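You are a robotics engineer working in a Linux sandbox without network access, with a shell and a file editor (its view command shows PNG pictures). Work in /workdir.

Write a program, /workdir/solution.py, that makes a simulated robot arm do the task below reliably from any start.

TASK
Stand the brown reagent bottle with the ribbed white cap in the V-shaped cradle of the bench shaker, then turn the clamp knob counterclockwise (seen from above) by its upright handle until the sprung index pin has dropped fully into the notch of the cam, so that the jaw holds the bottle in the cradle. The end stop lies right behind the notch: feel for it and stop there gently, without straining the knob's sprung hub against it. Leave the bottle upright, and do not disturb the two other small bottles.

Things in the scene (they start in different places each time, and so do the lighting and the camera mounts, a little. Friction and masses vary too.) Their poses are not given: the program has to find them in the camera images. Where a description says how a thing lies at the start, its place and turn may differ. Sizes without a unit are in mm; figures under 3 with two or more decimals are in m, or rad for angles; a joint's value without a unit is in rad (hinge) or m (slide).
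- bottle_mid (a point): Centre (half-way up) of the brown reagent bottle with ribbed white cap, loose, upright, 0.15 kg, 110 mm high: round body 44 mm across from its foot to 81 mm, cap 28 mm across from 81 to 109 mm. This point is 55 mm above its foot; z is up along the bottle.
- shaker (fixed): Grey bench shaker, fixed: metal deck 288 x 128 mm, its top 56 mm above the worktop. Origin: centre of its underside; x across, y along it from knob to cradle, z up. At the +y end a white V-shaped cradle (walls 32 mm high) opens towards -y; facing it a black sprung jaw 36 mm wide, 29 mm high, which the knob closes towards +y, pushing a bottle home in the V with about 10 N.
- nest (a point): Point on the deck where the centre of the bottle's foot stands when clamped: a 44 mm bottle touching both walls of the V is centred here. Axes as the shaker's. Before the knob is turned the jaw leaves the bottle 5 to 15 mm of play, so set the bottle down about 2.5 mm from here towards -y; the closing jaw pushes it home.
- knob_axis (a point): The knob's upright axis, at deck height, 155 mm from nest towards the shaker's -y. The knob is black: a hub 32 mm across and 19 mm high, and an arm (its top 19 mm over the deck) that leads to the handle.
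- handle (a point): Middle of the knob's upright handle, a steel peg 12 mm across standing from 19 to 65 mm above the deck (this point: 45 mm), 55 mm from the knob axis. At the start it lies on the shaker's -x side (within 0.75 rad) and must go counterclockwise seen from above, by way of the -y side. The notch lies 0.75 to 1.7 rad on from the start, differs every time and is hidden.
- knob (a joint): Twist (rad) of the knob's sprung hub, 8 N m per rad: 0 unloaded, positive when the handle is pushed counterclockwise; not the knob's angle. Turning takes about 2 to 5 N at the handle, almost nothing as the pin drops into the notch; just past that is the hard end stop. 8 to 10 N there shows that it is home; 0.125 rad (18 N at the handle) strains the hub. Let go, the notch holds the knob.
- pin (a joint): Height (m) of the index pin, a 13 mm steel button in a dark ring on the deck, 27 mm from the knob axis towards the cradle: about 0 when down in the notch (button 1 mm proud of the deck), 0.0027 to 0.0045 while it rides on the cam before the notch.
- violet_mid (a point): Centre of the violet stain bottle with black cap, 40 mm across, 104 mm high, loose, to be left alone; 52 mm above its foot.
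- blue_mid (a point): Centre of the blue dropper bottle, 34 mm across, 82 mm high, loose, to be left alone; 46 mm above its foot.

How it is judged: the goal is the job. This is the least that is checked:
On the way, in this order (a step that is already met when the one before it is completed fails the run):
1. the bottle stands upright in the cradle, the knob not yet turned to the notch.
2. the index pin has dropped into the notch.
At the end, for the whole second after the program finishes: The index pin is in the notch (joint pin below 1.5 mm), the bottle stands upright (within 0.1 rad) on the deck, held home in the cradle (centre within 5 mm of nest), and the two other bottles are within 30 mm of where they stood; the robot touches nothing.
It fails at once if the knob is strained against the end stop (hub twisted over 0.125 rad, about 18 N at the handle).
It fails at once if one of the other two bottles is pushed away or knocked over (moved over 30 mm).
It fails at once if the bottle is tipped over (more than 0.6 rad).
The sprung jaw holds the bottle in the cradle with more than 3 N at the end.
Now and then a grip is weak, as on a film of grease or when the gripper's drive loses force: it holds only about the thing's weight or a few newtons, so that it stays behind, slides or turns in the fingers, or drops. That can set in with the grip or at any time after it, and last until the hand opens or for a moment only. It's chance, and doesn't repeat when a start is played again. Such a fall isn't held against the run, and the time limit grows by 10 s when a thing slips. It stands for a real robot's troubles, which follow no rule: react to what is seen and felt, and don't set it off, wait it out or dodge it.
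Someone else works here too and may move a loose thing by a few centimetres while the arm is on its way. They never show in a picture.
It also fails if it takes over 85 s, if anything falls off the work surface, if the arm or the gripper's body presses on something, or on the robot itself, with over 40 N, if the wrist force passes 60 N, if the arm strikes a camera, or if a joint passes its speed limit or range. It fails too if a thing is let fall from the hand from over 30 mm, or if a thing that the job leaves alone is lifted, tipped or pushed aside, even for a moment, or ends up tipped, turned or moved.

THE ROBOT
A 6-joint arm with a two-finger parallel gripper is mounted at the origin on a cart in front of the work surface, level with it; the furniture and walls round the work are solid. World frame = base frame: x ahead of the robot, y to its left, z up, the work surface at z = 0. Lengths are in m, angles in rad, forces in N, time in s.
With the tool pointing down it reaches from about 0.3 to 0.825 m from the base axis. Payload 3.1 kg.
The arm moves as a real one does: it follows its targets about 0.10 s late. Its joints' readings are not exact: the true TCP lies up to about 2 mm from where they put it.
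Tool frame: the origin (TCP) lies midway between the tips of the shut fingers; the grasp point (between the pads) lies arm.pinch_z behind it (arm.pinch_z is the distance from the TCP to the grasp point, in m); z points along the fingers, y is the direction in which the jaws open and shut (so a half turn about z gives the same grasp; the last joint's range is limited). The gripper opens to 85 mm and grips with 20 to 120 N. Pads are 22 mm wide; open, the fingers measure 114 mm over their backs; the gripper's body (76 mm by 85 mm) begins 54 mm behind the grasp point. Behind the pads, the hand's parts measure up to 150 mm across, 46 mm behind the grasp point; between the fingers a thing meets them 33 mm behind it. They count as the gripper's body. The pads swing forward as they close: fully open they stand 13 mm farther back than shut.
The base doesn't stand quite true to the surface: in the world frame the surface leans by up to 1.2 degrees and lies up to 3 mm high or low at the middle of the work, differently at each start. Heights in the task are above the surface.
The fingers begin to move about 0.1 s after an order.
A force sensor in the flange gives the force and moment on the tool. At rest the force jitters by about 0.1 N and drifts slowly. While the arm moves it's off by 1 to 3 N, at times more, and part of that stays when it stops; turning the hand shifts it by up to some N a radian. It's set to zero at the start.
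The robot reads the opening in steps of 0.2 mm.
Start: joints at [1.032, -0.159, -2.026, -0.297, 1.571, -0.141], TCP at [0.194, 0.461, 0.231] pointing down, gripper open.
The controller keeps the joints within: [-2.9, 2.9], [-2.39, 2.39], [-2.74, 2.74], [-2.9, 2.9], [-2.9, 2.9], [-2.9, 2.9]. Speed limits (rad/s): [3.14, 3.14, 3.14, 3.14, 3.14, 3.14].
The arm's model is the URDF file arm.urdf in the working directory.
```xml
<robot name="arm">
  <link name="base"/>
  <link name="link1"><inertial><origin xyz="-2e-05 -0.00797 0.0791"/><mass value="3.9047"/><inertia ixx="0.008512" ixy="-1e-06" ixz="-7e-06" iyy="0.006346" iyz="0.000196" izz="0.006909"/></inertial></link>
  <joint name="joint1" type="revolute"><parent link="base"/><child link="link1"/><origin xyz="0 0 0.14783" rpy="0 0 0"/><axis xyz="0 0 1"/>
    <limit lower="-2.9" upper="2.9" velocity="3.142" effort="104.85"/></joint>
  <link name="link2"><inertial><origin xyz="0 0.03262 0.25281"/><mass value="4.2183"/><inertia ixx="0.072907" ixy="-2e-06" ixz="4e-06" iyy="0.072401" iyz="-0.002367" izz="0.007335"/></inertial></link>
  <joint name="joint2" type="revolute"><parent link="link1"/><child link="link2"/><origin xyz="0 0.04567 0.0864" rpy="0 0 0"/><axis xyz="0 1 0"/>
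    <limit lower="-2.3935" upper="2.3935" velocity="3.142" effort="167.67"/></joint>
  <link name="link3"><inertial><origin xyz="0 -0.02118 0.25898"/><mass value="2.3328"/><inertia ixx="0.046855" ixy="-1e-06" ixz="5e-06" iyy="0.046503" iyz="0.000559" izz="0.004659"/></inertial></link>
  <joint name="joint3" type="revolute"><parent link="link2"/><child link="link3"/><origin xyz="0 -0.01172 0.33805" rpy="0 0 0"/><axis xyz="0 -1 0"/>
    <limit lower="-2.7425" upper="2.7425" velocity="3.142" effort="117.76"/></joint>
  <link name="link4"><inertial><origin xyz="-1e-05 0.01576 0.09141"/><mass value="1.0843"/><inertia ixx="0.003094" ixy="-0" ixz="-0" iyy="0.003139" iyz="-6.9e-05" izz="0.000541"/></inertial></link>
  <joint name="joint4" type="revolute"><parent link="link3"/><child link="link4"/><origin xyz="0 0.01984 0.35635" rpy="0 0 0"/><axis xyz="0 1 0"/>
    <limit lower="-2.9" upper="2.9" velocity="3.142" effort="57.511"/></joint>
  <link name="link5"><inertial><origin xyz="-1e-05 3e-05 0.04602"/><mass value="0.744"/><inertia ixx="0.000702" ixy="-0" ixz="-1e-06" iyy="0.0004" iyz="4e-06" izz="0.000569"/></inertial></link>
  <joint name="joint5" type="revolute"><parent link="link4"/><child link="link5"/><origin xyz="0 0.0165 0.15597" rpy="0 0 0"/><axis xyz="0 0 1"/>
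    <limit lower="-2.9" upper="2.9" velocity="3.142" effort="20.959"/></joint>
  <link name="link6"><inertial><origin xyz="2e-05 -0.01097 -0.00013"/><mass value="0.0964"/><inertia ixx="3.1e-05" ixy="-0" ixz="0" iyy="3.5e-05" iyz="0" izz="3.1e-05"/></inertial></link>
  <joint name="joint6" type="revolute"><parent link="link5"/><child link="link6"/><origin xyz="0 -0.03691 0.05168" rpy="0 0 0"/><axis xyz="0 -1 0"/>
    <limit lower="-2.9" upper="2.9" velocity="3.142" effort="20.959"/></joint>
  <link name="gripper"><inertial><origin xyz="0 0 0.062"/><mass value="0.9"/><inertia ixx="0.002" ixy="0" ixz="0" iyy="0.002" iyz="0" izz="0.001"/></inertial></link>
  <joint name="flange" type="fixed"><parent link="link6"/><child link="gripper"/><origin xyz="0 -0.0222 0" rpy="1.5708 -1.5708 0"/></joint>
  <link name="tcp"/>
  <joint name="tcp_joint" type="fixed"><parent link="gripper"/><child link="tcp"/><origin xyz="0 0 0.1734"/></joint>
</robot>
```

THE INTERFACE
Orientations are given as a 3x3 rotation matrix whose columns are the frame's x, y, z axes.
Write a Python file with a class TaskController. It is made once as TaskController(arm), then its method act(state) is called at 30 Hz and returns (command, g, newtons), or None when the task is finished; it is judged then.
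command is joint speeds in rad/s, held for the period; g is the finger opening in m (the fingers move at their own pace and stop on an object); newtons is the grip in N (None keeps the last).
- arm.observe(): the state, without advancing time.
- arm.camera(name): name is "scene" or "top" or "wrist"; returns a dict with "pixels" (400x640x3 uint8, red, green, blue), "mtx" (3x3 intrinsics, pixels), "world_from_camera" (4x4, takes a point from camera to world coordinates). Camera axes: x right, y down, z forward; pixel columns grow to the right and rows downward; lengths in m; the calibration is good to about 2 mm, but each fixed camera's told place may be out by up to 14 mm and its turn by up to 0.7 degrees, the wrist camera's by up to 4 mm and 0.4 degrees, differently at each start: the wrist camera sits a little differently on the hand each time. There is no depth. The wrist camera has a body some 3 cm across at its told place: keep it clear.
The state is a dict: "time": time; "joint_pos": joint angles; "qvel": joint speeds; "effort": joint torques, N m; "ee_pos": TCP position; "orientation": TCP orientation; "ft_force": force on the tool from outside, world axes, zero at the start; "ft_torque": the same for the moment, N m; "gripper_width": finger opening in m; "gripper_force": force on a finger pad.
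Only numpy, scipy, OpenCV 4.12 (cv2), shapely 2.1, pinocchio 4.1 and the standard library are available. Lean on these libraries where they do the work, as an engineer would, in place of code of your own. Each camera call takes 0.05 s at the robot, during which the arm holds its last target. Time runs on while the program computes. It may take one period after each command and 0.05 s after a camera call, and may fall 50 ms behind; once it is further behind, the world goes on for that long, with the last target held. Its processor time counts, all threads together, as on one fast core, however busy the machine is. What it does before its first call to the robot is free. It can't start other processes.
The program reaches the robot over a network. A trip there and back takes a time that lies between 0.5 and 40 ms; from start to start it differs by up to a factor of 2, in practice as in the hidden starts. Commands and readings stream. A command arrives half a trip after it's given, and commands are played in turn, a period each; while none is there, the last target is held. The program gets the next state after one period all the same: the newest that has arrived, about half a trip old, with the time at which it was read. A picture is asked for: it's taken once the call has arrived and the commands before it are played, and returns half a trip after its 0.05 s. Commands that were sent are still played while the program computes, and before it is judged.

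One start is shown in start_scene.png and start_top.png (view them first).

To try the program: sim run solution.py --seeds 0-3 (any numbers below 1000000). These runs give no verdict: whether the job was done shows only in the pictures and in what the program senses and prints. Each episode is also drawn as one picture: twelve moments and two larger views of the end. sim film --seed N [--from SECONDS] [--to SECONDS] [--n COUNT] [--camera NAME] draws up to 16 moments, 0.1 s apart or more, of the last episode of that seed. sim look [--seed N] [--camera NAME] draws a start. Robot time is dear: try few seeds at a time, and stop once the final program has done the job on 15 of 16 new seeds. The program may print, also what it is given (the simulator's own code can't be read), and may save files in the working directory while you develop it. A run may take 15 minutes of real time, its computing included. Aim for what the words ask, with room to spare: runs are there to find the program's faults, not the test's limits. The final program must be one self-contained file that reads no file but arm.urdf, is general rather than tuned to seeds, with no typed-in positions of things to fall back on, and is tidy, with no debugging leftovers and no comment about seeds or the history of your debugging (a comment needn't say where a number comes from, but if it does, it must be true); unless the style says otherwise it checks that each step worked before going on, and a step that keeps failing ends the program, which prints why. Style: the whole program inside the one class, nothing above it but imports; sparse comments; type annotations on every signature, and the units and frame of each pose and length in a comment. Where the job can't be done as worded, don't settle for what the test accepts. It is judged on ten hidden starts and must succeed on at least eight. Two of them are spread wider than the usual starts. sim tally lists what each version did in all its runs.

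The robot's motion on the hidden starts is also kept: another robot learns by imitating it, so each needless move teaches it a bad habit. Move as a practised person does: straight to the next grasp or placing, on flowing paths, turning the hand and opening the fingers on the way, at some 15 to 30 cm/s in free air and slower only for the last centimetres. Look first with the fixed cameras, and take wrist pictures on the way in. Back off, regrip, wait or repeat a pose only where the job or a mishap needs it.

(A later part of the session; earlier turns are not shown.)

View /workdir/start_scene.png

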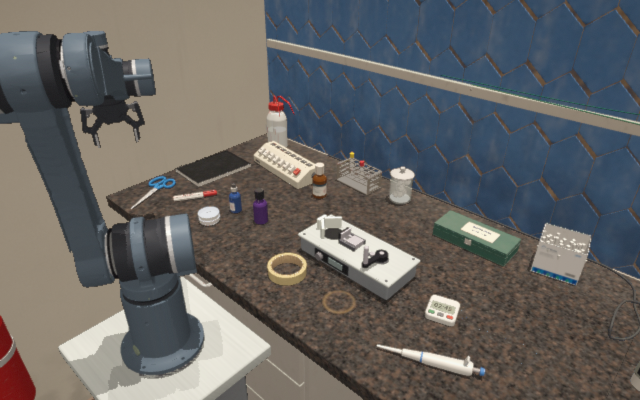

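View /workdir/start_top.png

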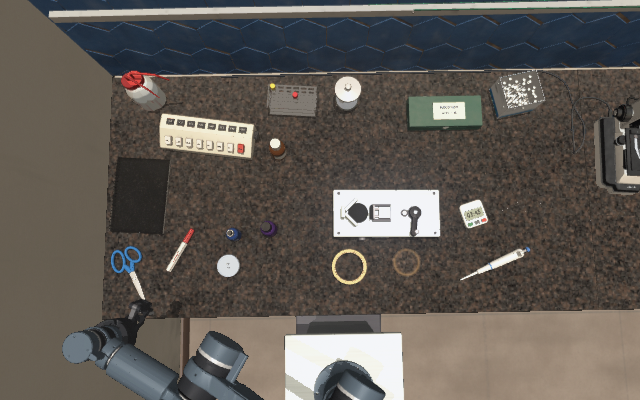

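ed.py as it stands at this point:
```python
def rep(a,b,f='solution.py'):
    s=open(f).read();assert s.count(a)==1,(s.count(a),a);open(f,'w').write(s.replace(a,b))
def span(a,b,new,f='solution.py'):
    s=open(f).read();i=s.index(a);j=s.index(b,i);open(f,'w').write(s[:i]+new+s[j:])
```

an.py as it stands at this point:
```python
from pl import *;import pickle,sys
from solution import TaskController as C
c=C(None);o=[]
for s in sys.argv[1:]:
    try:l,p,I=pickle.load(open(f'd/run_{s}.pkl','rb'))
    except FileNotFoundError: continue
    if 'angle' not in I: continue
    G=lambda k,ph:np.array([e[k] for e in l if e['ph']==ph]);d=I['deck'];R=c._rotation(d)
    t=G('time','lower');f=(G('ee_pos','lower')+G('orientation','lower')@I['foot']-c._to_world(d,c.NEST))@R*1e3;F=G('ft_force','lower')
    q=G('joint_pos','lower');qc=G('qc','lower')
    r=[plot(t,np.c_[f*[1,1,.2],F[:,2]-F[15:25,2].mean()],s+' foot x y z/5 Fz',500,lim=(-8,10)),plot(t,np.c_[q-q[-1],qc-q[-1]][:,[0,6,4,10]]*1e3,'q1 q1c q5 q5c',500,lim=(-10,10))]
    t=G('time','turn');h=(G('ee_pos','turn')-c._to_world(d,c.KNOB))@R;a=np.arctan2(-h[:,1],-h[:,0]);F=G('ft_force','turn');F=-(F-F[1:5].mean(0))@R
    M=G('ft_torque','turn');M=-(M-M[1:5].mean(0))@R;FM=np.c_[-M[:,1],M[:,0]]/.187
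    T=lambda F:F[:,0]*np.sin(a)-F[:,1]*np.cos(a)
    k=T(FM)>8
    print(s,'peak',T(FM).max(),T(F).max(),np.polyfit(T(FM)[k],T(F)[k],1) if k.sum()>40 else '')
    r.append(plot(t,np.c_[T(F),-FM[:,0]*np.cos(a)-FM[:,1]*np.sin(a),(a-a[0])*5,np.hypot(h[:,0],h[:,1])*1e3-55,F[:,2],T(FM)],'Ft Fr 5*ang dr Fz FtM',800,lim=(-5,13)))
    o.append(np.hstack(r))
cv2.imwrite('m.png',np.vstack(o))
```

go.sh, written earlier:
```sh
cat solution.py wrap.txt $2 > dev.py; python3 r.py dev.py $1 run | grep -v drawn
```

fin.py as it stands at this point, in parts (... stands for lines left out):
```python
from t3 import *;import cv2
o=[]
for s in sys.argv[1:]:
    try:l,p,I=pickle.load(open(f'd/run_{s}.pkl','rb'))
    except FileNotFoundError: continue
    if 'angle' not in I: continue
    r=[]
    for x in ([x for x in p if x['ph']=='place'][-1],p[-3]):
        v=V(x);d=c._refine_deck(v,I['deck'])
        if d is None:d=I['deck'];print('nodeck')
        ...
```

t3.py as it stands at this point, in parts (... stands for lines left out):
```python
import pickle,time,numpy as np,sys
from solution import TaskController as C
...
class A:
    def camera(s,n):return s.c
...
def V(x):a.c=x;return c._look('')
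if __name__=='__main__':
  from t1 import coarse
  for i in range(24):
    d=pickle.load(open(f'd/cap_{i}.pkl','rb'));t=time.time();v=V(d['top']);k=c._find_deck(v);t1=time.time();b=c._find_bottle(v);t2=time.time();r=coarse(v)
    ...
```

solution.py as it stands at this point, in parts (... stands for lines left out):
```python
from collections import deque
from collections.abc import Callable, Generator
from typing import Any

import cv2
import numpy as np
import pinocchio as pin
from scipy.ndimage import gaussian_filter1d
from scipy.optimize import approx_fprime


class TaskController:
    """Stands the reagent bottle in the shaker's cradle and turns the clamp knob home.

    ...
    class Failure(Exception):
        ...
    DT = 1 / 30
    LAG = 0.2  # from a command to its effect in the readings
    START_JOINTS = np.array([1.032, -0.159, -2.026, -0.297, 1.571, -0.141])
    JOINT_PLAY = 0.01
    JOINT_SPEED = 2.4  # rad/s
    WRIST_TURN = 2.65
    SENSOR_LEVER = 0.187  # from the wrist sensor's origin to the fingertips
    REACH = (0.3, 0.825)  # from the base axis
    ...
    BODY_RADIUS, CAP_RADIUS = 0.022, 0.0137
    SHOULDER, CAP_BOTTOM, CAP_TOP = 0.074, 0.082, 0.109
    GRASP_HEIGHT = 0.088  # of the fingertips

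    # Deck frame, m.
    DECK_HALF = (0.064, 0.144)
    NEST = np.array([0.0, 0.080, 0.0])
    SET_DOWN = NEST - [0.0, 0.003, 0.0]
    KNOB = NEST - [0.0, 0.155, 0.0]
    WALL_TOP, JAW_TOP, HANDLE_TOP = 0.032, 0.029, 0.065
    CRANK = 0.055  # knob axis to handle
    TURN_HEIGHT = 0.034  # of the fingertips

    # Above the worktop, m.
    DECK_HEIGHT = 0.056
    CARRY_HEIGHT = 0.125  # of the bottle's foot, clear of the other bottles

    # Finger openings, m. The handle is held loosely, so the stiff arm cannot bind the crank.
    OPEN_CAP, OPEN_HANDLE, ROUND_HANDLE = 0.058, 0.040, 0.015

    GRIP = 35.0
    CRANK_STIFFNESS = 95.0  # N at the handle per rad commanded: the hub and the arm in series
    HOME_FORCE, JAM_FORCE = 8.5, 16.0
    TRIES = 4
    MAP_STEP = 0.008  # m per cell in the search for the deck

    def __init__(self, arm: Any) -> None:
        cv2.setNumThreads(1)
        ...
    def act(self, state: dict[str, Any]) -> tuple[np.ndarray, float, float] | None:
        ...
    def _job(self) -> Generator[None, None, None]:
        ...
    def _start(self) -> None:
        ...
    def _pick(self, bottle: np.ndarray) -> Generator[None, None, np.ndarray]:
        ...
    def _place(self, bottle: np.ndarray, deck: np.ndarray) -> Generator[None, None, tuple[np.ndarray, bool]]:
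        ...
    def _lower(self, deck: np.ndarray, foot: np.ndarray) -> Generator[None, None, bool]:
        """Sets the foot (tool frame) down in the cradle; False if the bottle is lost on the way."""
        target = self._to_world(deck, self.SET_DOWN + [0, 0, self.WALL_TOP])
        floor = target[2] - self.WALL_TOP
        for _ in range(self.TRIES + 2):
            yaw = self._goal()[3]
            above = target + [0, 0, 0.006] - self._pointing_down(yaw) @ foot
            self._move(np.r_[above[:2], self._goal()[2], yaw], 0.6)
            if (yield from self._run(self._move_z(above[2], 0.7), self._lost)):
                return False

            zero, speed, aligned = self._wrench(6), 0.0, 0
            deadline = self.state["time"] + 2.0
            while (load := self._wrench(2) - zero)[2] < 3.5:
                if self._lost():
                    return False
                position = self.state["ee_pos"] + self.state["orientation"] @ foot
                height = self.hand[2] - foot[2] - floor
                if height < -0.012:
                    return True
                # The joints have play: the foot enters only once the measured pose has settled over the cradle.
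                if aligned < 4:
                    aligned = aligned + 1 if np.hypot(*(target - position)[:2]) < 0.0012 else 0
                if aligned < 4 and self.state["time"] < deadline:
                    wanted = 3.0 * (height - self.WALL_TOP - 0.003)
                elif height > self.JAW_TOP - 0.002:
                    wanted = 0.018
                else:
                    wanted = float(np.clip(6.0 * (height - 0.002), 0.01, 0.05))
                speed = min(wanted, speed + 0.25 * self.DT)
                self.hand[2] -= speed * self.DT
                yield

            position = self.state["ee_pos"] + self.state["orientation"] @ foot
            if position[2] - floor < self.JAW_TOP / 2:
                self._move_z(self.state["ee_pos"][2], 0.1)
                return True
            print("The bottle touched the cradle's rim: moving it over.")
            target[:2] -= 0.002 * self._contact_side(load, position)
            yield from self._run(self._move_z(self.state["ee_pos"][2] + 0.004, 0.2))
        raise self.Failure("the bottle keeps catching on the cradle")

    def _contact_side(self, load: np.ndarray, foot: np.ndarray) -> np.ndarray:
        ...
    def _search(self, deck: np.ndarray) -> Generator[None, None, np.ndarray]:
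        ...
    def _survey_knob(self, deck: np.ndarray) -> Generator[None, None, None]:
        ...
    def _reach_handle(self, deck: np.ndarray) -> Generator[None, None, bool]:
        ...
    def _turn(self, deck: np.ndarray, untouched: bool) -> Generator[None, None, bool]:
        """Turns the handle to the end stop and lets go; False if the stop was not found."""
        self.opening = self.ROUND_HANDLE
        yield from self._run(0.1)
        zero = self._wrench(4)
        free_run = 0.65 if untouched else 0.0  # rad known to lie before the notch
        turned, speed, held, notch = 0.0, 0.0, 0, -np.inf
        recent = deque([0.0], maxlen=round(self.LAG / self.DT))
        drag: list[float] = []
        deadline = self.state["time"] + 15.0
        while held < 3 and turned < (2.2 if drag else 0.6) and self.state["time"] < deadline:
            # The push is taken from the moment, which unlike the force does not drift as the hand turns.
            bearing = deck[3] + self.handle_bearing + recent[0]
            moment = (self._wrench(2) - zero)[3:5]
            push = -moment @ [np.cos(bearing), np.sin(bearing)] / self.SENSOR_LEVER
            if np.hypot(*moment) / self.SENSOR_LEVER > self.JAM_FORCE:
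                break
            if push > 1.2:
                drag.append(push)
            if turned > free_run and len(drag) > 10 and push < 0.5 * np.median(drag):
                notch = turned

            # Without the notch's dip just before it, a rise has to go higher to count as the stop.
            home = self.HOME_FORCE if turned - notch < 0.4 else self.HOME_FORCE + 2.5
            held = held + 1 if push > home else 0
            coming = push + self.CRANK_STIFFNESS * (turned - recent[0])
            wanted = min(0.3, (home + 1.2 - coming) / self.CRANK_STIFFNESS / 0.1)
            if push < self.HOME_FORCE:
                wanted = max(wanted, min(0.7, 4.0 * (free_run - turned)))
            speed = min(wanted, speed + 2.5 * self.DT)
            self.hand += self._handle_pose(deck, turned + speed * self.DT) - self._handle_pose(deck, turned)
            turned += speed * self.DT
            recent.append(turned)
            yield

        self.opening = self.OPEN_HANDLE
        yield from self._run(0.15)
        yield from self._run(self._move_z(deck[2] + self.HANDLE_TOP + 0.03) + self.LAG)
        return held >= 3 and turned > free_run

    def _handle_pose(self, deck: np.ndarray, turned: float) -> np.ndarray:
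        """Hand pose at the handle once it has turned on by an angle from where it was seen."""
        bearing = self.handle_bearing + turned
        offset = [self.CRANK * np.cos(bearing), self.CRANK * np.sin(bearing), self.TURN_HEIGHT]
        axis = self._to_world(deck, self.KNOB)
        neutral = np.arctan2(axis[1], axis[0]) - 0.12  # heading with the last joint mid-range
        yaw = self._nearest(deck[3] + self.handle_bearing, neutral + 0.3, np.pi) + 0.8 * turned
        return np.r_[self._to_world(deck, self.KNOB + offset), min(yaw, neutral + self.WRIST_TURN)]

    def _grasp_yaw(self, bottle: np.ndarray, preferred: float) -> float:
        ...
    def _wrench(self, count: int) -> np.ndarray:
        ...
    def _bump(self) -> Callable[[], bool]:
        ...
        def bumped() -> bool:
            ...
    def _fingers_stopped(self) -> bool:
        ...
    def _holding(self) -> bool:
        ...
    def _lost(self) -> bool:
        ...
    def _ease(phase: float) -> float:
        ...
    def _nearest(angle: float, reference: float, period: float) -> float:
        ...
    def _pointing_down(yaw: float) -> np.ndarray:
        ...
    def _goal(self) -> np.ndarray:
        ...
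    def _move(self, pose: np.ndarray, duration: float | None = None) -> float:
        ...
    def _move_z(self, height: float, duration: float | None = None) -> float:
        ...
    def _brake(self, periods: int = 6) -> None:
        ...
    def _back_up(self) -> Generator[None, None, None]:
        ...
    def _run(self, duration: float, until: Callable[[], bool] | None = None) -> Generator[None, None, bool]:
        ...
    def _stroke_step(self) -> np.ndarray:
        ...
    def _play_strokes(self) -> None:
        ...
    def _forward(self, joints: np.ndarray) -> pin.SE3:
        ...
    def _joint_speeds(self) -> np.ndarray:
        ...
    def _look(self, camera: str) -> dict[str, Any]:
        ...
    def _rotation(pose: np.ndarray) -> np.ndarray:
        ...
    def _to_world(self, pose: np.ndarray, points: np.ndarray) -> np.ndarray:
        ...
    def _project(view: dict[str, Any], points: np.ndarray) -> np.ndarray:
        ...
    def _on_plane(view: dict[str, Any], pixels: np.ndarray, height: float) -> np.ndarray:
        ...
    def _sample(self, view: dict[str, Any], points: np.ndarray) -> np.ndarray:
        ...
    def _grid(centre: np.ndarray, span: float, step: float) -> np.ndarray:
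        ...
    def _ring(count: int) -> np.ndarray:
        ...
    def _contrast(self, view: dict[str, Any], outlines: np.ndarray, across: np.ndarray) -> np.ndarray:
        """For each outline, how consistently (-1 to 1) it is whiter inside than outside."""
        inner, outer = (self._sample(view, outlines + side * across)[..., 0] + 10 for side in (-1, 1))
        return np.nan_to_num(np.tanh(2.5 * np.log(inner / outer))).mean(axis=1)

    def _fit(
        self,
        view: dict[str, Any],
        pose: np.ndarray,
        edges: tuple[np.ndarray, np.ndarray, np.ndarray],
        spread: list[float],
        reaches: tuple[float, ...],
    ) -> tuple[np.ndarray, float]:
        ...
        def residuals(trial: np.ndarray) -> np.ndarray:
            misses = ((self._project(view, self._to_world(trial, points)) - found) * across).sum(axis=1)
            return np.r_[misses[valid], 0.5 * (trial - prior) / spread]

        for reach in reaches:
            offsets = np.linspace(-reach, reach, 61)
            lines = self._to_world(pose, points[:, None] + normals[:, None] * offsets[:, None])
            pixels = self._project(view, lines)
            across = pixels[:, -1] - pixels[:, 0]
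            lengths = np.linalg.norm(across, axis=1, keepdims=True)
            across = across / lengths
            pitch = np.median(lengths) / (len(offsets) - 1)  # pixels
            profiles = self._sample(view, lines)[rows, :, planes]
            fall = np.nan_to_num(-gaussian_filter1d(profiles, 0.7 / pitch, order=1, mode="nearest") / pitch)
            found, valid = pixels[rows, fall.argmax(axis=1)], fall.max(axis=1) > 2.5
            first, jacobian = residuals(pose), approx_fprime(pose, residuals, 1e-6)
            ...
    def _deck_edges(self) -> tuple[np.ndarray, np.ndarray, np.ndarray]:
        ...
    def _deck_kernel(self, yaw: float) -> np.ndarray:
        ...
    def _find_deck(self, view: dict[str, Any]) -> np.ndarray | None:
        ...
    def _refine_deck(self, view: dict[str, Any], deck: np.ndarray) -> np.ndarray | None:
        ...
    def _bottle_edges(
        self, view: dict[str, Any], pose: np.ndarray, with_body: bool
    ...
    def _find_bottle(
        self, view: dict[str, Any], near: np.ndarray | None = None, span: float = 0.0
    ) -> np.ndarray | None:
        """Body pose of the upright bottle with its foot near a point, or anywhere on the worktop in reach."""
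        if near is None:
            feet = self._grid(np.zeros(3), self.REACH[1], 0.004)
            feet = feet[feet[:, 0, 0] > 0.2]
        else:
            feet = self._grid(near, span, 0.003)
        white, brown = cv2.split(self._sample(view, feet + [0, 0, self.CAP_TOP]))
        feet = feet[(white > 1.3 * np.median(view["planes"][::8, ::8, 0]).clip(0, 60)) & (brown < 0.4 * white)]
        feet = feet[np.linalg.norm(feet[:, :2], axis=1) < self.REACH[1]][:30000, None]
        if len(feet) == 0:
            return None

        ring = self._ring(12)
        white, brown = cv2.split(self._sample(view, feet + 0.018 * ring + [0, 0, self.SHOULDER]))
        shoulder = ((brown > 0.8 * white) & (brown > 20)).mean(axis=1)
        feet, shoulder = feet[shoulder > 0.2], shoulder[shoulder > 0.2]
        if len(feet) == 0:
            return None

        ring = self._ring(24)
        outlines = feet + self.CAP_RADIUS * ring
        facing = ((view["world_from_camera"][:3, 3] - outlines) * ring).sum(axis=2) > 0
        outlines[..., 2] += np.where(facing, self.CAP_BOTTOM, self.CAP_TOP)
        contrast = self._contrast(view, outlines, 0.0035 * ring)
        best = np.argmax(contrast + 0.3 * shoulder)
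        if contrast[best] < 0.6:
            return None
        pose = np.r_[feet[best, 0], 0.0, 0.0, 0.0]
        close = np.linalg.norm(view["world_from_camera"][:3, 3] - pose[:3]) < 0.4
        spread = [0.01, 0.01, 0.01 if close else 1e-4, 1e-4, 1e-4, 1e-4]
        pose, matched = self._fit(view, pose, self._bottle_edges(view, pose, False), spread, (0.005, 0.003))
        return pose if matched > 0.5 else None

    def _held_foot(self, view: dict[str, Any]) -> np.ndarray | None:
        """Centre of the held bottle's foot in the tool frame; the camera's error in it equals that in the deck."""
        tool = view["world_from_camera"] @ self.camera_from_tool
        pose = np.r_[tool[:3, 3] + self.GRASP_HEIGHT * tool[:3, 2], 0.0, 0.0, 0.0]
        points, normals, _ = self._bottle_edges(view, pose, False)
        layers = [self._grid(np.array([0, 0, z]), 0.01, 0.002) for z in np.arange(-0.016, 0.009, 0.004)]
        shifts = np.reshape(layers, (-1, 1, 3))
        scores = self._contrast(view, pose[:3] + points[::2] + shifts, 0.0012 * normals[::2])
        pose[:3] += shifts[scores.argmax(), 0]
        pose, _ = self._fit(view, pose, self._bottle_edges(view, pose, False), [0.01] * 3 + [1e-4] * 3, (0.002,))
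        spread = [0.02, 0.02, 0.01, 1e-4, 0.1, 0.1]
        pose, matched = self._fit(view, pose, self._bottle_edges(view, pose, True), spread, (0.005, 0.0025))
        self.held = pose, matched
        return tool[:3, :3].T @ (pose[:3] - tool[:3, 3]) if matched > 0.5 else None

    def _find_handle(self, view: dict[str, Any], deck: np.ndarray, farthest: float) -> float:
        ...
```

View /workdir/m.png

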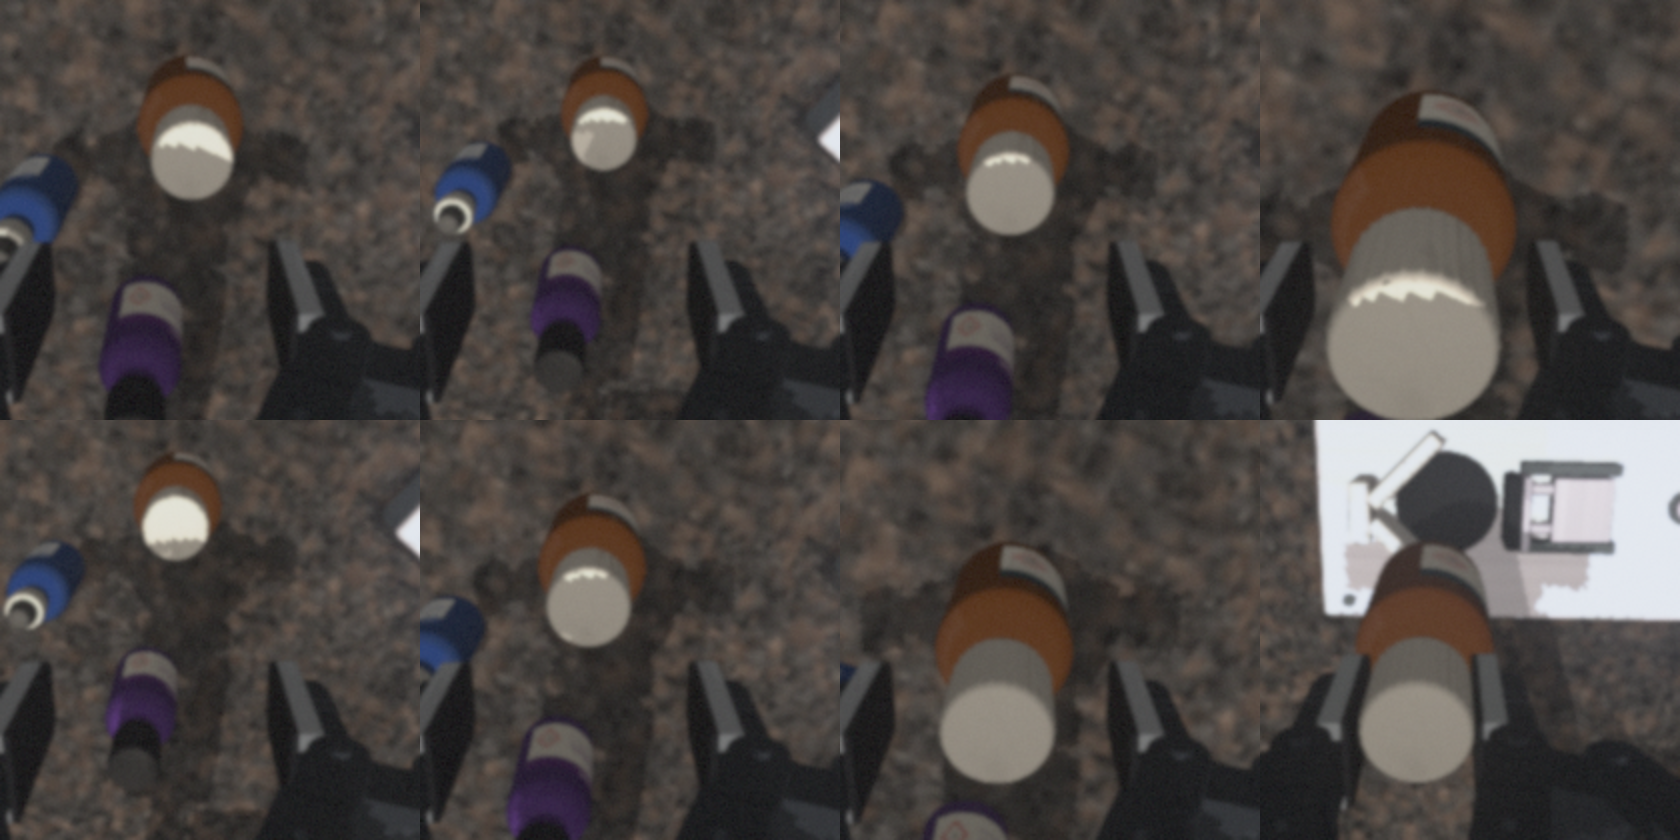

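```bash
cd /workdir; python3 - <<'E'
from ed import *
rep("import gaussian_filter1d","import gaussian_filter1d, minimum_filter1d")
rep('''            found, valid = pixels[rows, fall.argmax(axis=1)], fall.max(axis=1) > 2.5
''','''            fall = np.maximum(fall, -0.4 * fall)
            # An outline borders on something darker than the edge of a shadow does.
            level = minimum_filter1d(np.nan_to_num(profiles).clip(0), round(6 / pitch) | 1, mode="nearest")
            found, valid = pixels[rows, (fall / (level + 15)).argmax(axis=1)], fall.max(axis=1) > 2.5
''')
rep('''how consistently (-1 to 1) it is whiter inside than outside."""''','''how consistently (0 to 1) it stands out, above all as whiter inside."""''')
rep('''        return np.nan_to_num(np.tanh(2.5 * np.log(inner / outer))).mean(axis=1)''','''        steps = np.nan_to_num(np.tanh(1.5 * np.log(inner / outer)))
        return np.maximum(steps, -0.5 * steps).mean(axis=1)''')
span("        if contrast[best] < 0.6:","    def _held_foot",'''        self.dbg = contrast[best], shoulder[best]
        if contrast[best] < 0.35:
            return None

        # The cap's size tells its height only from close by, and is believed only within limits.
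        guess = np.r_[feet[best, 0], 0.0, 0.0, 0.0]
        close = np.linalg.norm(view["world_from_camera"][:3, 3] - guess[:3]) < 0.4
        for height_spread in (0.005, 1e-5) if close else (1e-5,):
            spread = [0.01, 0.01, height_spread, 1e-4, 1e-4, 1e-4]
            pose, matched = self._fit(view, guess, self._bottle_edges(view, guess, False), spread, (0.004, 0.003))
            self.dbg += (matched,)
            if matched > 0.55 and abs(pose[2] - guess[2]) < 0.015:
                return pose
        return None

''')
span("        free_run = 0.65 if","    def _handle_pose",'''        free_run = 0.6 if untouched else 0.0  # rad known to lie before the notch
        turned, speed, held, needed = 0.0, 0.0, 0, self.HOME_FORCE
        recent = deque([0.0], maxlen=round(self.LAG / self.DT))
        touched = home = False
        deadline = self.state["time"] + 15.0
        while turned < (2.2 if touched else 0.6) and self.state["time"] < deadline:
            # The push is taken from the moment, which unlike the force hardly drifts as the hand turns.
            bearing = deck[3] + self.handle_bearing + recent[0]
            moment = (self._wrench(2) - zero)[3:5]
            push = -moment @ [np.cos(bearing), np.sin(bearing)] / self.SENSOR_LEVER
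            if np.hypot(*moment) / self.SENSOR_LEVER > self.JAM_FORCE:
                break
            touched = touched or push > 1.5
            held = held + 1 if push > needed and turned > free_run else 0
            if held == 4:
                home = not self._pin_raised(self._look("wrist"), deck)
                if home or needed > self.HOME_FORCE + 1.5:
                    break
                held, needed = 0, needed + 1.0

            # Go only as fast as leaves the push within bounds if the stop were reached this instant.
            coming = push + self.CRANK_STIFFNESS * (turned - recent[0])
            wanted = np.clip((needed + 1.5 - coming) / self.CRANK_STIFFNESS / 0.1, 0.0, 0.32)
            wanted = max(wanted, min(0.45, 4.0 * (free_run + 0.05 - turned)))
            speed = min(wanted, speed + 1.5 * self.DT)
            self.hand += self._handle_pose(deck, turned + speed * self.DT) - self._handle_pose(deck, turned)
            turned += speed * self.DT
            recent.append(turned)
            yield

        self.opening = self.OPEN_HANDLE
        yield from self._run(0.15)
        yield from self._run(self._move_z(deck[2] + self.HANDLE_TOP + 0.03) + self.LAG)
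        return home

''')
rep("CRANK_STIFFNESS = 95.0","CRANK_STIFFNESS = 80.0")
rep("8.5, 16.0","8.6, 16.0")
rep("height - self.WALL_TOP - 0.003","height - self.WALL_TOP - 0.004")
rep("6.0 * (height - 0.002)","6.0 * (height - 0.003)")
open('solution.py','a').write('''
    def _pin_raised(self, view: dict[str, Any], deck: np.ndarray) -> bool:
        """The pin's bright button shows in its dark ring only while it rides on the cam."""
        centres = self._grid(self.PIN, 0.006, 0.001).reshape(-1, 1, 3)
        button, ring = (
            self._sample(view, self._to_world(deck, centres + radius * self._ring(16)))[..., 0] + 5
            for radius in (0.004, 0.008)
        )
        self.dbg = np.nan_to_num(np.median(button, axis=1) / np.percentile(ring, 70, axis=1)).max()
        return bool(np.any(np.median(button, axis=1) > 1.3 * np.percentile(ring, 70, axis=1)))
''')
rep("    WALL_TOP, JAW","    PIN = KNOB + [0.0, 0.027, 0.003]\n    WALL_TOP, JAW")
open('wrap.txt','a').write('''    def _pin_raised(s,*a):r=super()._pin_raised(*a);s.P('pin',r,round(s.dbg,2));return r
''')
E
cat > t5.py <<'E'
from t3 import *
for s in sys.argv[1:]:
    l,p,I=pickle.load(open(f'd/run_{s}.pkl','rb'));v=V(p[0]);k=c._find_deck(v);b=c._find_bottle(v);print(s,'top',np.array(c.dbg)*100)
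    d=pickle.load(open('d/cap_0.pkl','rb'));a.c=d['wrist'];c.state=d['st'];c._start()
    for x in p[1:-2]:
        v=V(x);f=lambda r:(r is not None and r[:3]*1e3,np.array(c.dbg)*100)
        if x['ph'] in('pick','search'):print('  ',x['ph'],*f(c._find_bottle(v,b[:3],.09)))
        elif x['ph']=='place':k=c._refine_deck(v,k);print('  ',k*1e3,c._held_foot(v)*1e3,c.held[0][4:]*1e3,'%.2f'%c.held[1],c._pin_raised(v,k),c.dbg)
        elif x['ph'] in('lower','ver'):print('  ',x['ph'],*f(c._find_bottle(v,c._to_world(k,c.NEST),.03)),c._pin_raised(v,k),c.dbg)
if len(sys.argv)>3:
 for i in range(24):
    v=V(pickle.load(open(f'd/cap_{i}.pkl','rb'))['top']);print(c._find_deck(v)[3].round(2),c._find_bottle(v)[:2]*1e3,np.array(c.dbg)*100)
E
python3 t5.py 0 1 2 3 4 5;python3 fin.py 0 1 2 3 4 5
```

```text
0 top [ 96.4  75.  100. ]
   pick [462.1 176.2   5.8] [77.1 58.3 97.9]
   pick [461.9 175.6   4.9] [80.3 50.  97.9]
   [ 622.1  -78.1   55.1 -287.2   18.6    3.5] [-0.4 -1.2 88.5] [28.4  3.6] 0.94 True 1.4951715
   lower [644.2  -7.3  57.9] [74.8 50.  95.8] True 1.6556188
   ver [644.8  -3.5  57.7] [66.7 50.  81.2] False 0.9140063
1 top [ 91.2  58.3 100. ]
   pick [546.9 383.9  -2.4] [ 75.3  66.7 100. ]
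   pick [546.8 383.5  -2.8] [ 77.6  58.3 100. ]
   [635.7   6.2  50.3 225.8  -0.4  15.3] [-2.  -1.7 86.6] [-20.8  26.7] 0.96 True 1.393397
   lower [621.8  81.9  52.4] [73.4 50.  95.8] True 1.4893708
   ver [619.7  83.9  53.3] [54.2 58.3 60.4] False 0.99029213
2 top [ 92.6  66.7 100. ]
   pick [512.  249.7   3.2] [ 93.3  66.7 100. ]
   pick [510.8 249.1   0.6] [82.4 58.3 95.8]
   [ 491.5  -57.7   51.3 -249.9   10.8    0.8] [-0.4  0.  89.8] [-1.4 -6.2] 0.97 True 1.4752
   lower [511.1  16.1  53.6] [79.5 50.  95.8] True 1.5966897
   ver [511.8  18.4  55.5] [64.7 50.  68.8] False 0.9061969
3 top [ 94.7  58.3 100. ]
   pick [505.  253.5   2.4] [ 77.8  58.3 100. ]
   pick [504.7 253.4   0.3] [85.7 58.3 97.9]
   [ 610.5 -166.3   52.8   22.    11.9  -13.7] [ 0.4 -1.2 90.2] [ 8.9 -6.8] 0.97 True 1.5830381
   lower [608.7 -91.9  56.5] [80.4 50.  89.6] True 1.7180957
   ver [607.5 -87.7  56.9] [65.9 58.3 81.2] False 0.9524458
4 top [89.6 66.7 77.1]
   pick [544.3 263.8  -2.4] [ 87.7  58.3 100. ]
   search [544.1 263.9  -1.8] [87.6 66.7 95.8]
   pick [544.3 263.6  -2.7] [ 86.2  58.3 100. ]
   pick [544.2 263.2  -3.3] [82.7 58.3 95.8]
   search [543.6 263.8  -3.2] [89.8 58.3 83.3]
   pick [544.2 263.6  -2.7] [ 85.9  58.3 100. ]
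   pick [544.  263.2  -3.3] [83.5 58.3 95.8]
   [ 603.9    0.1   51.6 -250.    -0.8   13.5] [-1.7 -0.2 87.5] [ 4.9 23. ] 0.81 True 1.5007453
   lower [625.8  74.7  52. ] [66.4 41.7 95.8] True 1.6484374
   ver False 164.84373 False 0.9512295
5 top [ 88.3  66.7 100. ]
   pick [599.3 340.7   2. ] [ 81.3  58.3 100. ]
   pick [599.  340.3   1. ] [77.8 58.3 95.8]
   [ 576.2  -87.    47.9 -144.    15.7    2. ] [-0.1 -1.2 88.5] [14.   0.2] 0.85 True 1.7024403
   lower [587.6 -13.5  50.7] [74.9 58.3 91.7] True 1.8955344
   ver [588.2  -9.8  51.8] [56.7 58.3 85.4] False 0.9671818
-0.3 [472.4 179.7] [ 96.4  75.  100. ]
0.22 [539.  398.2] [ 91.2  58.3 100. ]
-0.25 [508.5 265.9] [ 92.6  66.7 100. ]
0.02 [516.1 222.1] [ 94.7  58.3 100. ]
-0.27 [536.3 268.7] [89.6 66.7 77.1]
-0.16 [596.  337.4] [ 88.3  66.7 100. ]
-0.09 [638.9 155.9] [ 87.4  66.7 100. ]
-0.17 [513.2 251. ] [ 93.1  66.7 100. ]
0.13 [458.5 176.3] [ 96.3  66.7 100. ]
0.12 [560.1 424.1] [ 90.4  66.7 100. ]
-0.23 [463.1 294.9] [ 93.2  66.7 100. ]
-0.28 [464.2 268.8] [ 93.2  66.7 100. ]
-0.21 [470.  327.9] [ 92.7  58.3 100. ]
-0.16 [505.7 444.7] [ 85.5  66.7 100. ]
0.18 [472.5 106.6] [ 98.  75. 100.]
-0.28 [575.5 199.4] [ 92.6  58.3 100. ]
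-0.11 [435.3 356.2] [ 90.5  66.7 100. ]
-0.1 [489.7 327.2] [90.3 58.3 95.8]
-0.26 [568.3 257.3] [ 88.8  66.7 100. ]
-0.26 [507.1 224.8] [ 92.5  66.7 100. ]
-0.01 [573.6 243. ] [ 94.2  58.3 100. ]
-0.25 [378.7 228.2] [ 97.   58.3 100. ]
0.05 [415.  273.6] [ 96.   66.7 100. ]
-0.25 [555.7 404.9] [ 90.5  66.7 100. ]
0 [-0. -0.  1.]
1 [0.4 0.3 2.2]
2 [ 0.8 -0.2  3.3]
3 [ 0.6 -0.1  3.1]
4 False
5 [0.5 0.1 2.3]
```

```bash
cd /workdir; sed -i 's/> 1.3 \* np.percentile(ring/> 1.2 * np.percentile(ring/' solution.py; sh go.sh 6-13 ver.txt; python3 an.py $(seq 6 13); python3 fin.py $(seq 6 13)
```

View /workdir/m.png

```text
seed 6: ran (18.31 s)
  peaks (forces smoothed over 0.04 s; joint_speed as a share of its limit): {'wrist_N': 9.12, 'joint_speed': 0.63}
  printed:
    0.00 bottle [638.9 155.9  -0. ] 
    2.63 bottle [641.  157.8   2.9] 
    3.62 bottle [640.8 157.5   2. ] 
    5.72 deck [594.5 -90.4  56.5 -90.9   7.7  18.3] foot [-1.4  0.1 88. ]
    8.12 down True [ 1.3 -3.2  2.2]
    8.39 bottle [604.  -14.8  58.1] [ 2.5 -3.8  1.2]
    10.44 turn 0.48
    13.78 pin False 0.98
    The bottle is in the cradle and the knob is home.
    14.86 done
seed 7: ran (27.35 s)
  peaks (forces smoothed over 0.04 s; joint_speed as a share of its limit): {'wrist_N': 12.98, 'joint_speed': 0.63}
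  printed:
    0.00 bottle [513.2 251.   -0. ] 
    1.87 bottle [511.1 251.4   6.6] 
    2.85 bottle [510.8 251.    4.9] 
    5.33 deck [ 603.6 -104.2   53.7 -169.8   17.9   -4.3] foot [-0.  -0.7 89.1]
    7.69 down True [ 0.8 -3.7  3. ]
    7.96 bottle [617.  -29.9  56.9] [ 0.6 -4.4  1.8]
    9.94 turn 0.02
    15.91 pin True 1.91
    16.12 pin True 1.91
    16.34 pin True 1.9
    The knob is not home: looking for its handle again.
    21.31 turn 1.40
    22.51 pin False 1.0
    The bottle is in the cradle and the knob is home.
    23.59 done
seed 8: ran (17.8 s, 0.05 s of it while the program computed)
  peaks (forces smoothed over 0.04 s; joint_speed as a share of its limit): {'wrist_N': 10.22, 'joint_speed': 0.65}; upsets: ['reagent_amber was moved 16 mm at 1.6 s']
  printed:
    0.00 bottle [458.5 176.3  -0. ] 
    1.95 bottle [465.1 195.6  -0.1] 
    2.93 bottle [464.6 195.6  -0.7] 
    5.17 deck [493.  -88.1  54.7 131.5  -1.6   9.8] foot [-1.9 -0.7 87.9]
    7.58 down True [ 0.8 -3.2  1.8]
    7.84 bottle [485.  -11.7  55.3] [ 2.1 -3.2  0.6]
    9.86 turn 0.28
    13.39 pin False 0.97
    The bottle is in the cradle and the knob is home.
    14.47 done
seed 9: ran (13.72 s, 0.05 s of it while the program computed)
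  peaks (forces smoothed over 0.04 s; joint_speed as a share of its limit): {'wrist_N': 3.91, 'joint_speed': 0.22}; upsets: ['reagent_amber was moved 22 mm at 1.5 s']
  printed:
    0.00 bottle [560.1 424.1  -0. ] 
    1.85 bottle [528.4 408.   -3.9] 
    2.90 bottle [527.2 407.6  -4.8] 
    5.31 deck [607.8  50.1  50.9 130.4 -11.1   6.8] foot [-2.3  0.8 88.6]
    7.61 down True [ 0.7 -2.8  2.8]
    7.88 bottle None 
    The bottle is neither in the hand nor in the cradle: looking for it again.
    7.88 search
    8.79 bottle None 
    8.79 bottle None 
    8.79 bottle None 
    8.79 bottle None 
    9.66 bottle None 
    9.66 bottle None 
    9.66 bottle None 
    9.66 bottle None 
    10.53 bottle None 
    10.53 bottle None 
    10.53 bottle None 
    10.53 bottle None 
    11.39 bottle None 
    11.39 bottle None 
    11.39 bottle None 
    11.39 bottle None 
    Giving up: the bottle is not standing anywhere in sight
seed 10: ran (25.47 s, 0.07 s of it while the program computed)
  peaks (forces smoothed over 0.04 s; joint_speed as a share of its limit): {'wrist_N': 13.52, 'joint_speed': 0.64}
  printed:
    0.00 bottle [463.1 294.9  -0. ] 
    1.60 bottle [460.4 290.1   3.8] 
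    2.58 bottle [459.9 289.3   1.1] 
    5.25 deck [ 622.7  -92.3   49.7 -214.4   12.3   12.1] foot [-2.  -2.5 89.6]
    7.65 down True [ 1.1 -3.4  2.7]
    7.92 bottle [641.6 -18.9  51.9] [ 2.9 -4.2  1.6]
    9.84 turn -0.20
    15.07 pin True 1.65
    15.29 pin True 1.65
    15.51 pin True 1.64
    The knob is not home: looking for its handle again.
    19.74 turn 0.94
    21.04 pin False 0.98
    The bottle is in the cradle and the knob is home.
    22.12 done
seed 11: ran (22.0 s, 0.07 s of it while the program computed)
  peaks (forces smoothed over 0.04 s; joint_speed as a share of its limit): {'wrist_N': 10.62, 'joint_speed': 0.63}
  printed:
    0.00 bottle [464.2 268.8  -0. ] 
    1.68 bottle [482.7 268.4   0.7] 
    2.66 bottle [480.8 268.4  -5.1] 
    3.64 bottle [480.7 268.4  -5.4] 
    6.35 deck [ 633.  -125.5   51.5 -283.6   -9.8   -3. ] foot [-1.   0.9 89.1]
    9.05 down True [ 0.4 -2.7  2. ]
    9.32 bottle [655.3 -51.5  52.3] [ 0.7 -2.7  1.4]
    11.30 turn -0.06
    17.40 pin False 1.0
    The bottle is in the cradle and the knob is home.
    18.48 done
seed 12: ran (19.48 s, 0.07 s of it while the program computed)
  peaks (forces smoothed over 0.04 s; joint_speed as a share of its limit): {'wrist_N': 10.67, 'joint_speed': 0.63}
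  printed:
    0.00 bottle [470.  327.9  -0. ] 
    1.57 bottle [470.2 320.8   0.9] 
    3.06 bottle [470.9 318.9   0.3] 
    5.50 deck [ 484.2  -60.1   57.6 -201.8   -4.6   -8.7] foot [ 1.2  2.  88.9]
    7.87 down True [ 0.5 -2.9  2.4]
    8.13 bottle [499.7  16.5  59.4] [-0.2 -1.8  2.1]
    10.05 turn -0.28
    15.18 pin False 0.99
    The bottle is in the cradle and the knob is home.
    16.27 done
seed 13: ran (28.33 s, 0.09 s of it while the program computed)
  peaks (forces smoothed over 0.04 s; joint_speed as a share of its limit): {'wrist_N': 12.33, 'joint_speed': 0.65}; upsets: ['reagent_amber was moved 32 mm at 1.0 s']
  printed:
    0.00 bottle [505.7 444.7  -0. ] 
    1.59 bottle [477.  405.3   3.9] 
    2.74 bottle [476.4 405.    3.2] 
    5.32 deck [ 527.1   -0.8   55.  -155.9    3.7   11.6] foot [-1.8  0.5 88.5]
    7.82 down True [ 1.1 -3.1  2.2]
    8.08 bottle [540.9  75.1  56. ] [ 1.8 -2.9  0.9]
    10.03 turn -0.16
    16.73 pin True 1.84
    16.98 pin True 1.85
    17.23 pin True 1.85
    The knob is not home: looking for its handle again.
    22.23 turn 1.42
    23.47 pin False 0.99
    The bottle is in the cradle and the knob is home.
    24.55 done
8 run
6 peak 9.828940401339198 12.144764677374347 
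7 peak 11.817671562397434 11.925967292308414 
8 peak 9.721314543883334 6.862789265310145 
10 peak 11.863647934746158 13.128414487581257 
11 peak 9.660127735097973 8.050118955812833 
12 peak 9.660685812771575 10.619468100267806 
13 peak 11.75380252884064 14.17107908677806 
6 [-0.6 -0.1  0. ]
7 [1.1 0.1 3.8]
8 [0.  0.3 0.9]
10 [ 1.7 -0.5  7.2]
11 [ 0.7 -0.1  3.6]
12 [ 1.1 -0.   3.8]
13 [0.3 0.2 1.8]
```

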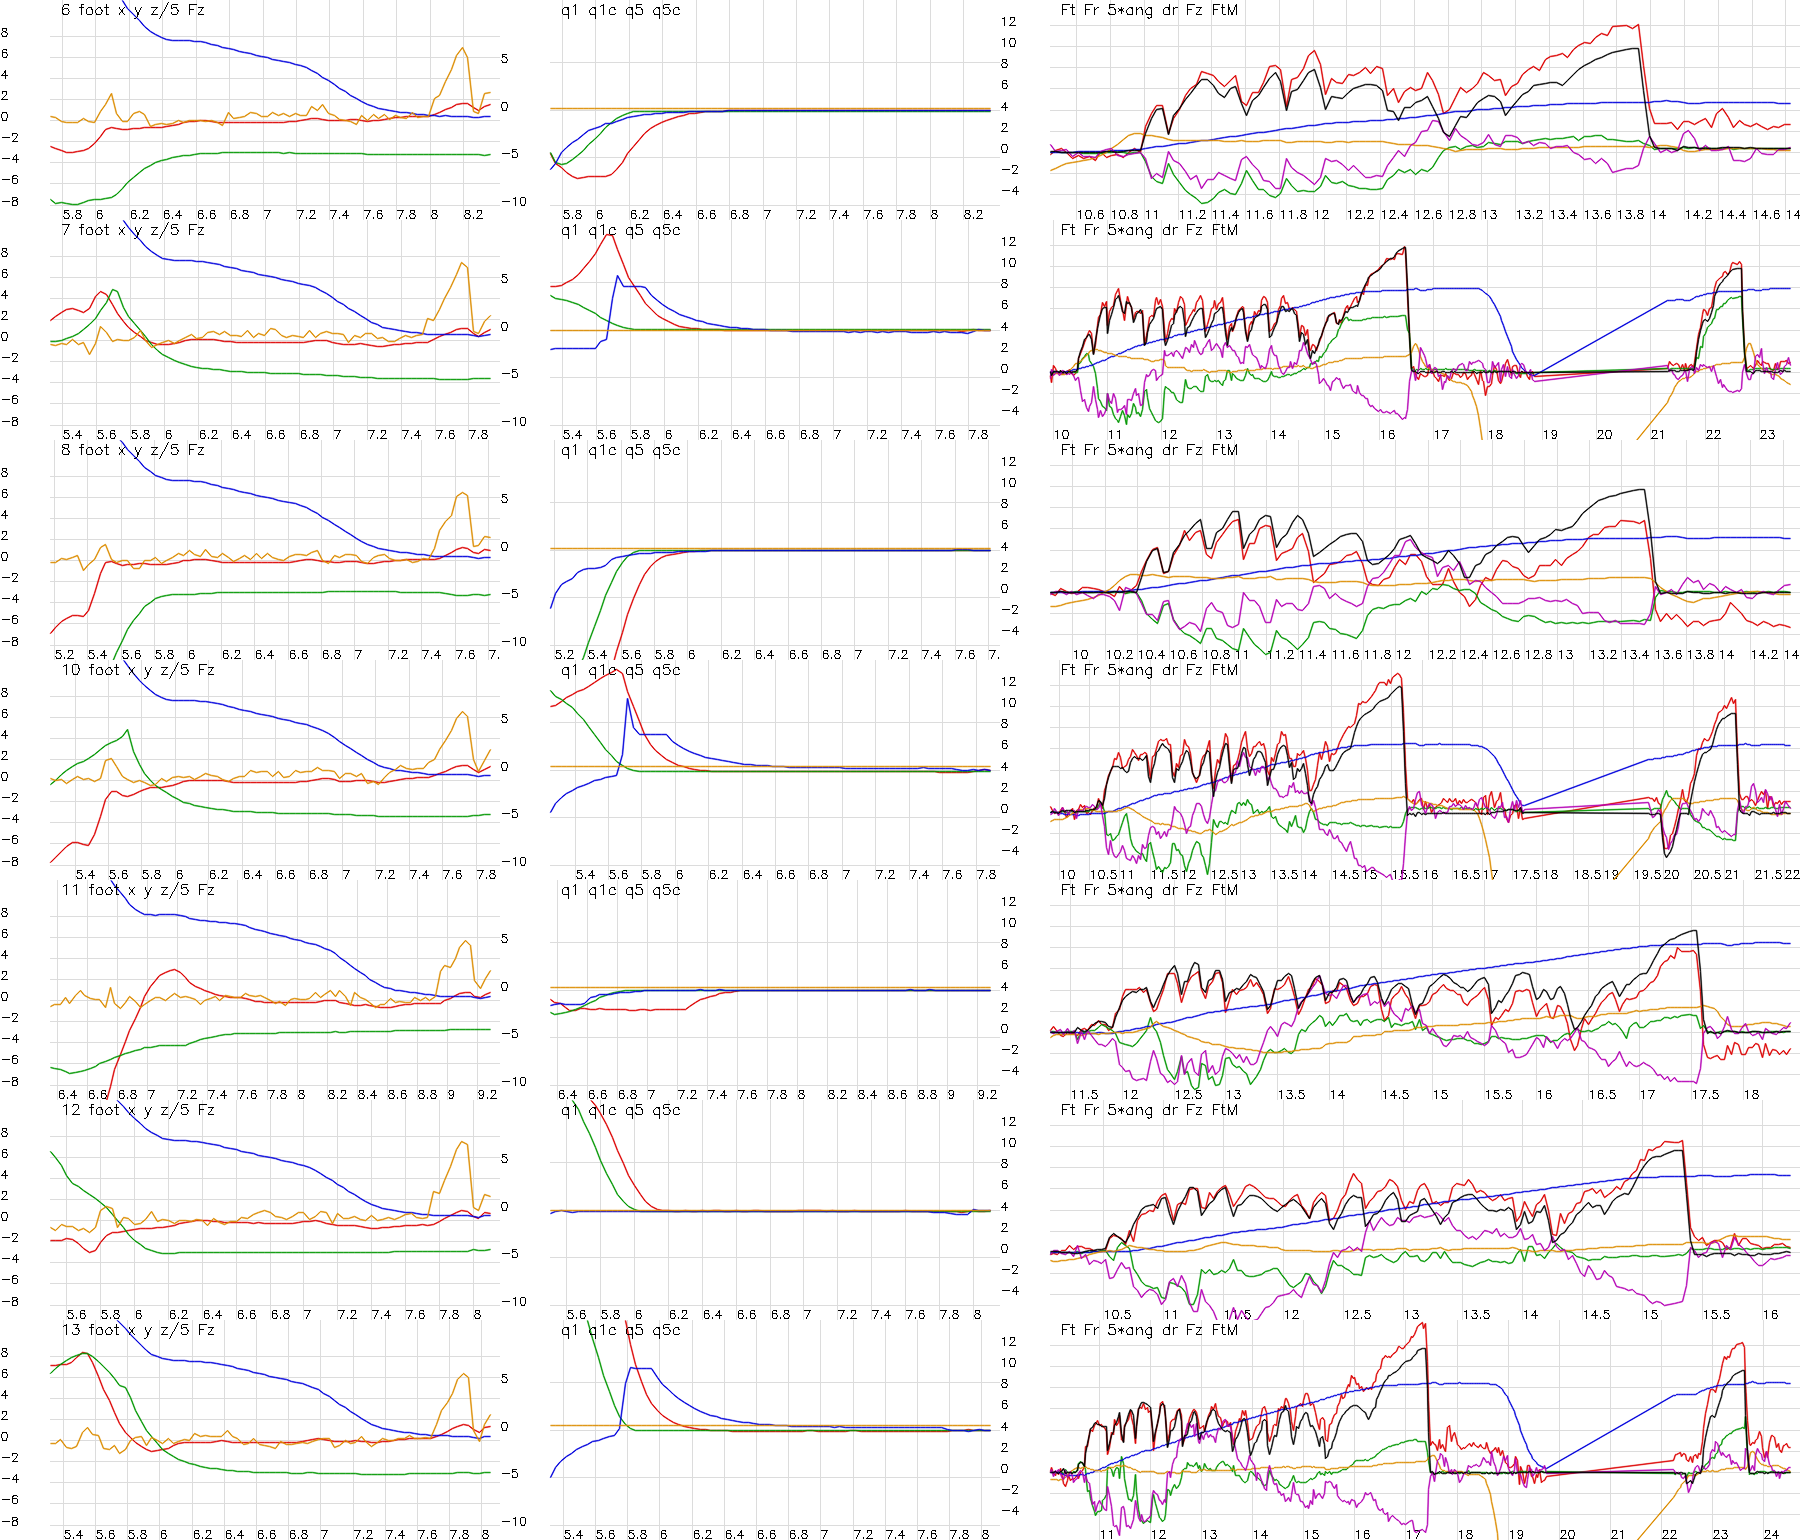

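```bash
cd /workdir; cat > t6.py <<'E'
from t3 import *;import cv2
o=[]
for s in (7,10,13):
    l,p,I=pickle.load(open(f'd/run_{s}.pkl','rb'));r=[]
    for x in [x for x in p if x['ph'] in('place','turn')]+[p[-3]]:
        Y,X=np.meshgrid(np.linspace(-.03,-.066,200),np.linspace(.018,-.018,200))
        r.append(cv2.remap(x['pixels'],c._project(x,c._to_world(I['deck'],np.stack([X,Y,X*0],-1))).astype('f4'),None,2)[...,::-1])
    o.append(np.hstack(r))
l,p,I=pickle.load(open(f'd/run_9.pkl','rb'))
o.append(np.hstack([cv2.resize(x['pixels'][130:330,220:420,::-1],(350,350)) for x in p if x['n']=='wrist'][2:6]))
cv2.imwrite('m.png',np.vstack(o))
for x in p[1:6]:print(x['ph'],x['pixels'][190:300:8,303].tolist())
E
python3 t6.py
```

View /workdir/m.png

```text
pick [[63, 48, 40], [63, 42, 32], [64, 47, 35], [101, 66, 48], [97, 62, 37], [118, 114, 105], [117, 112, 103], [148, 141, 131], [148, 142, 130], [151, 143, 133], [139, 130, 121], [87, 79, 70], [79, 70, 65], [87, 74, 66]]
pick [[67, 47, 36], [67, 50, 35], [95, 62, 43], [107, 73, 52], [105, 69, 45], [118, 107, 96], [128, 122, 113], [129, 122, 112], [227, 221, 206], [238, 232, 221], [165, 157, 146], [159, 152, 140], [157, 150, 137], [157, 151, 138]]
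place [[87, 77, 71], [84, 75, 68], [103, 79, 68], [106, 81, 67], [106, 78, 63], [116, 109, 99], [123, 116, 108], [123, 118, 108], [217, 210, 193], [230, 223, 211], [209, 198, 183], [145, 138, 128], [143, 137, 126], [144, 138, 127]]
lower [[90, 81, 74], [88, 77, 72], [108, 84, 73], [109, 86, 73], [105, 80, 63], [122, 115, 107], [125, 121, 112], [121, 116, 108], [219, 213, 197], [229, 224, 212], [210, 201, 186], [146, 140, 130], [145, 139, 128], [145, 139, 127]]
search [[111, 88, 74], [125, 121, 112], [148, 142, 132], [230, 226, 214], [230, 224, 212], [226, 220, 206], [224, 218, 203], [88, 86, 78], [66, 64, 61], [63, 60, 58], [64, 61, 57], [58, 55, 53], [53, 52, 47], [60, 56, 54]]
```

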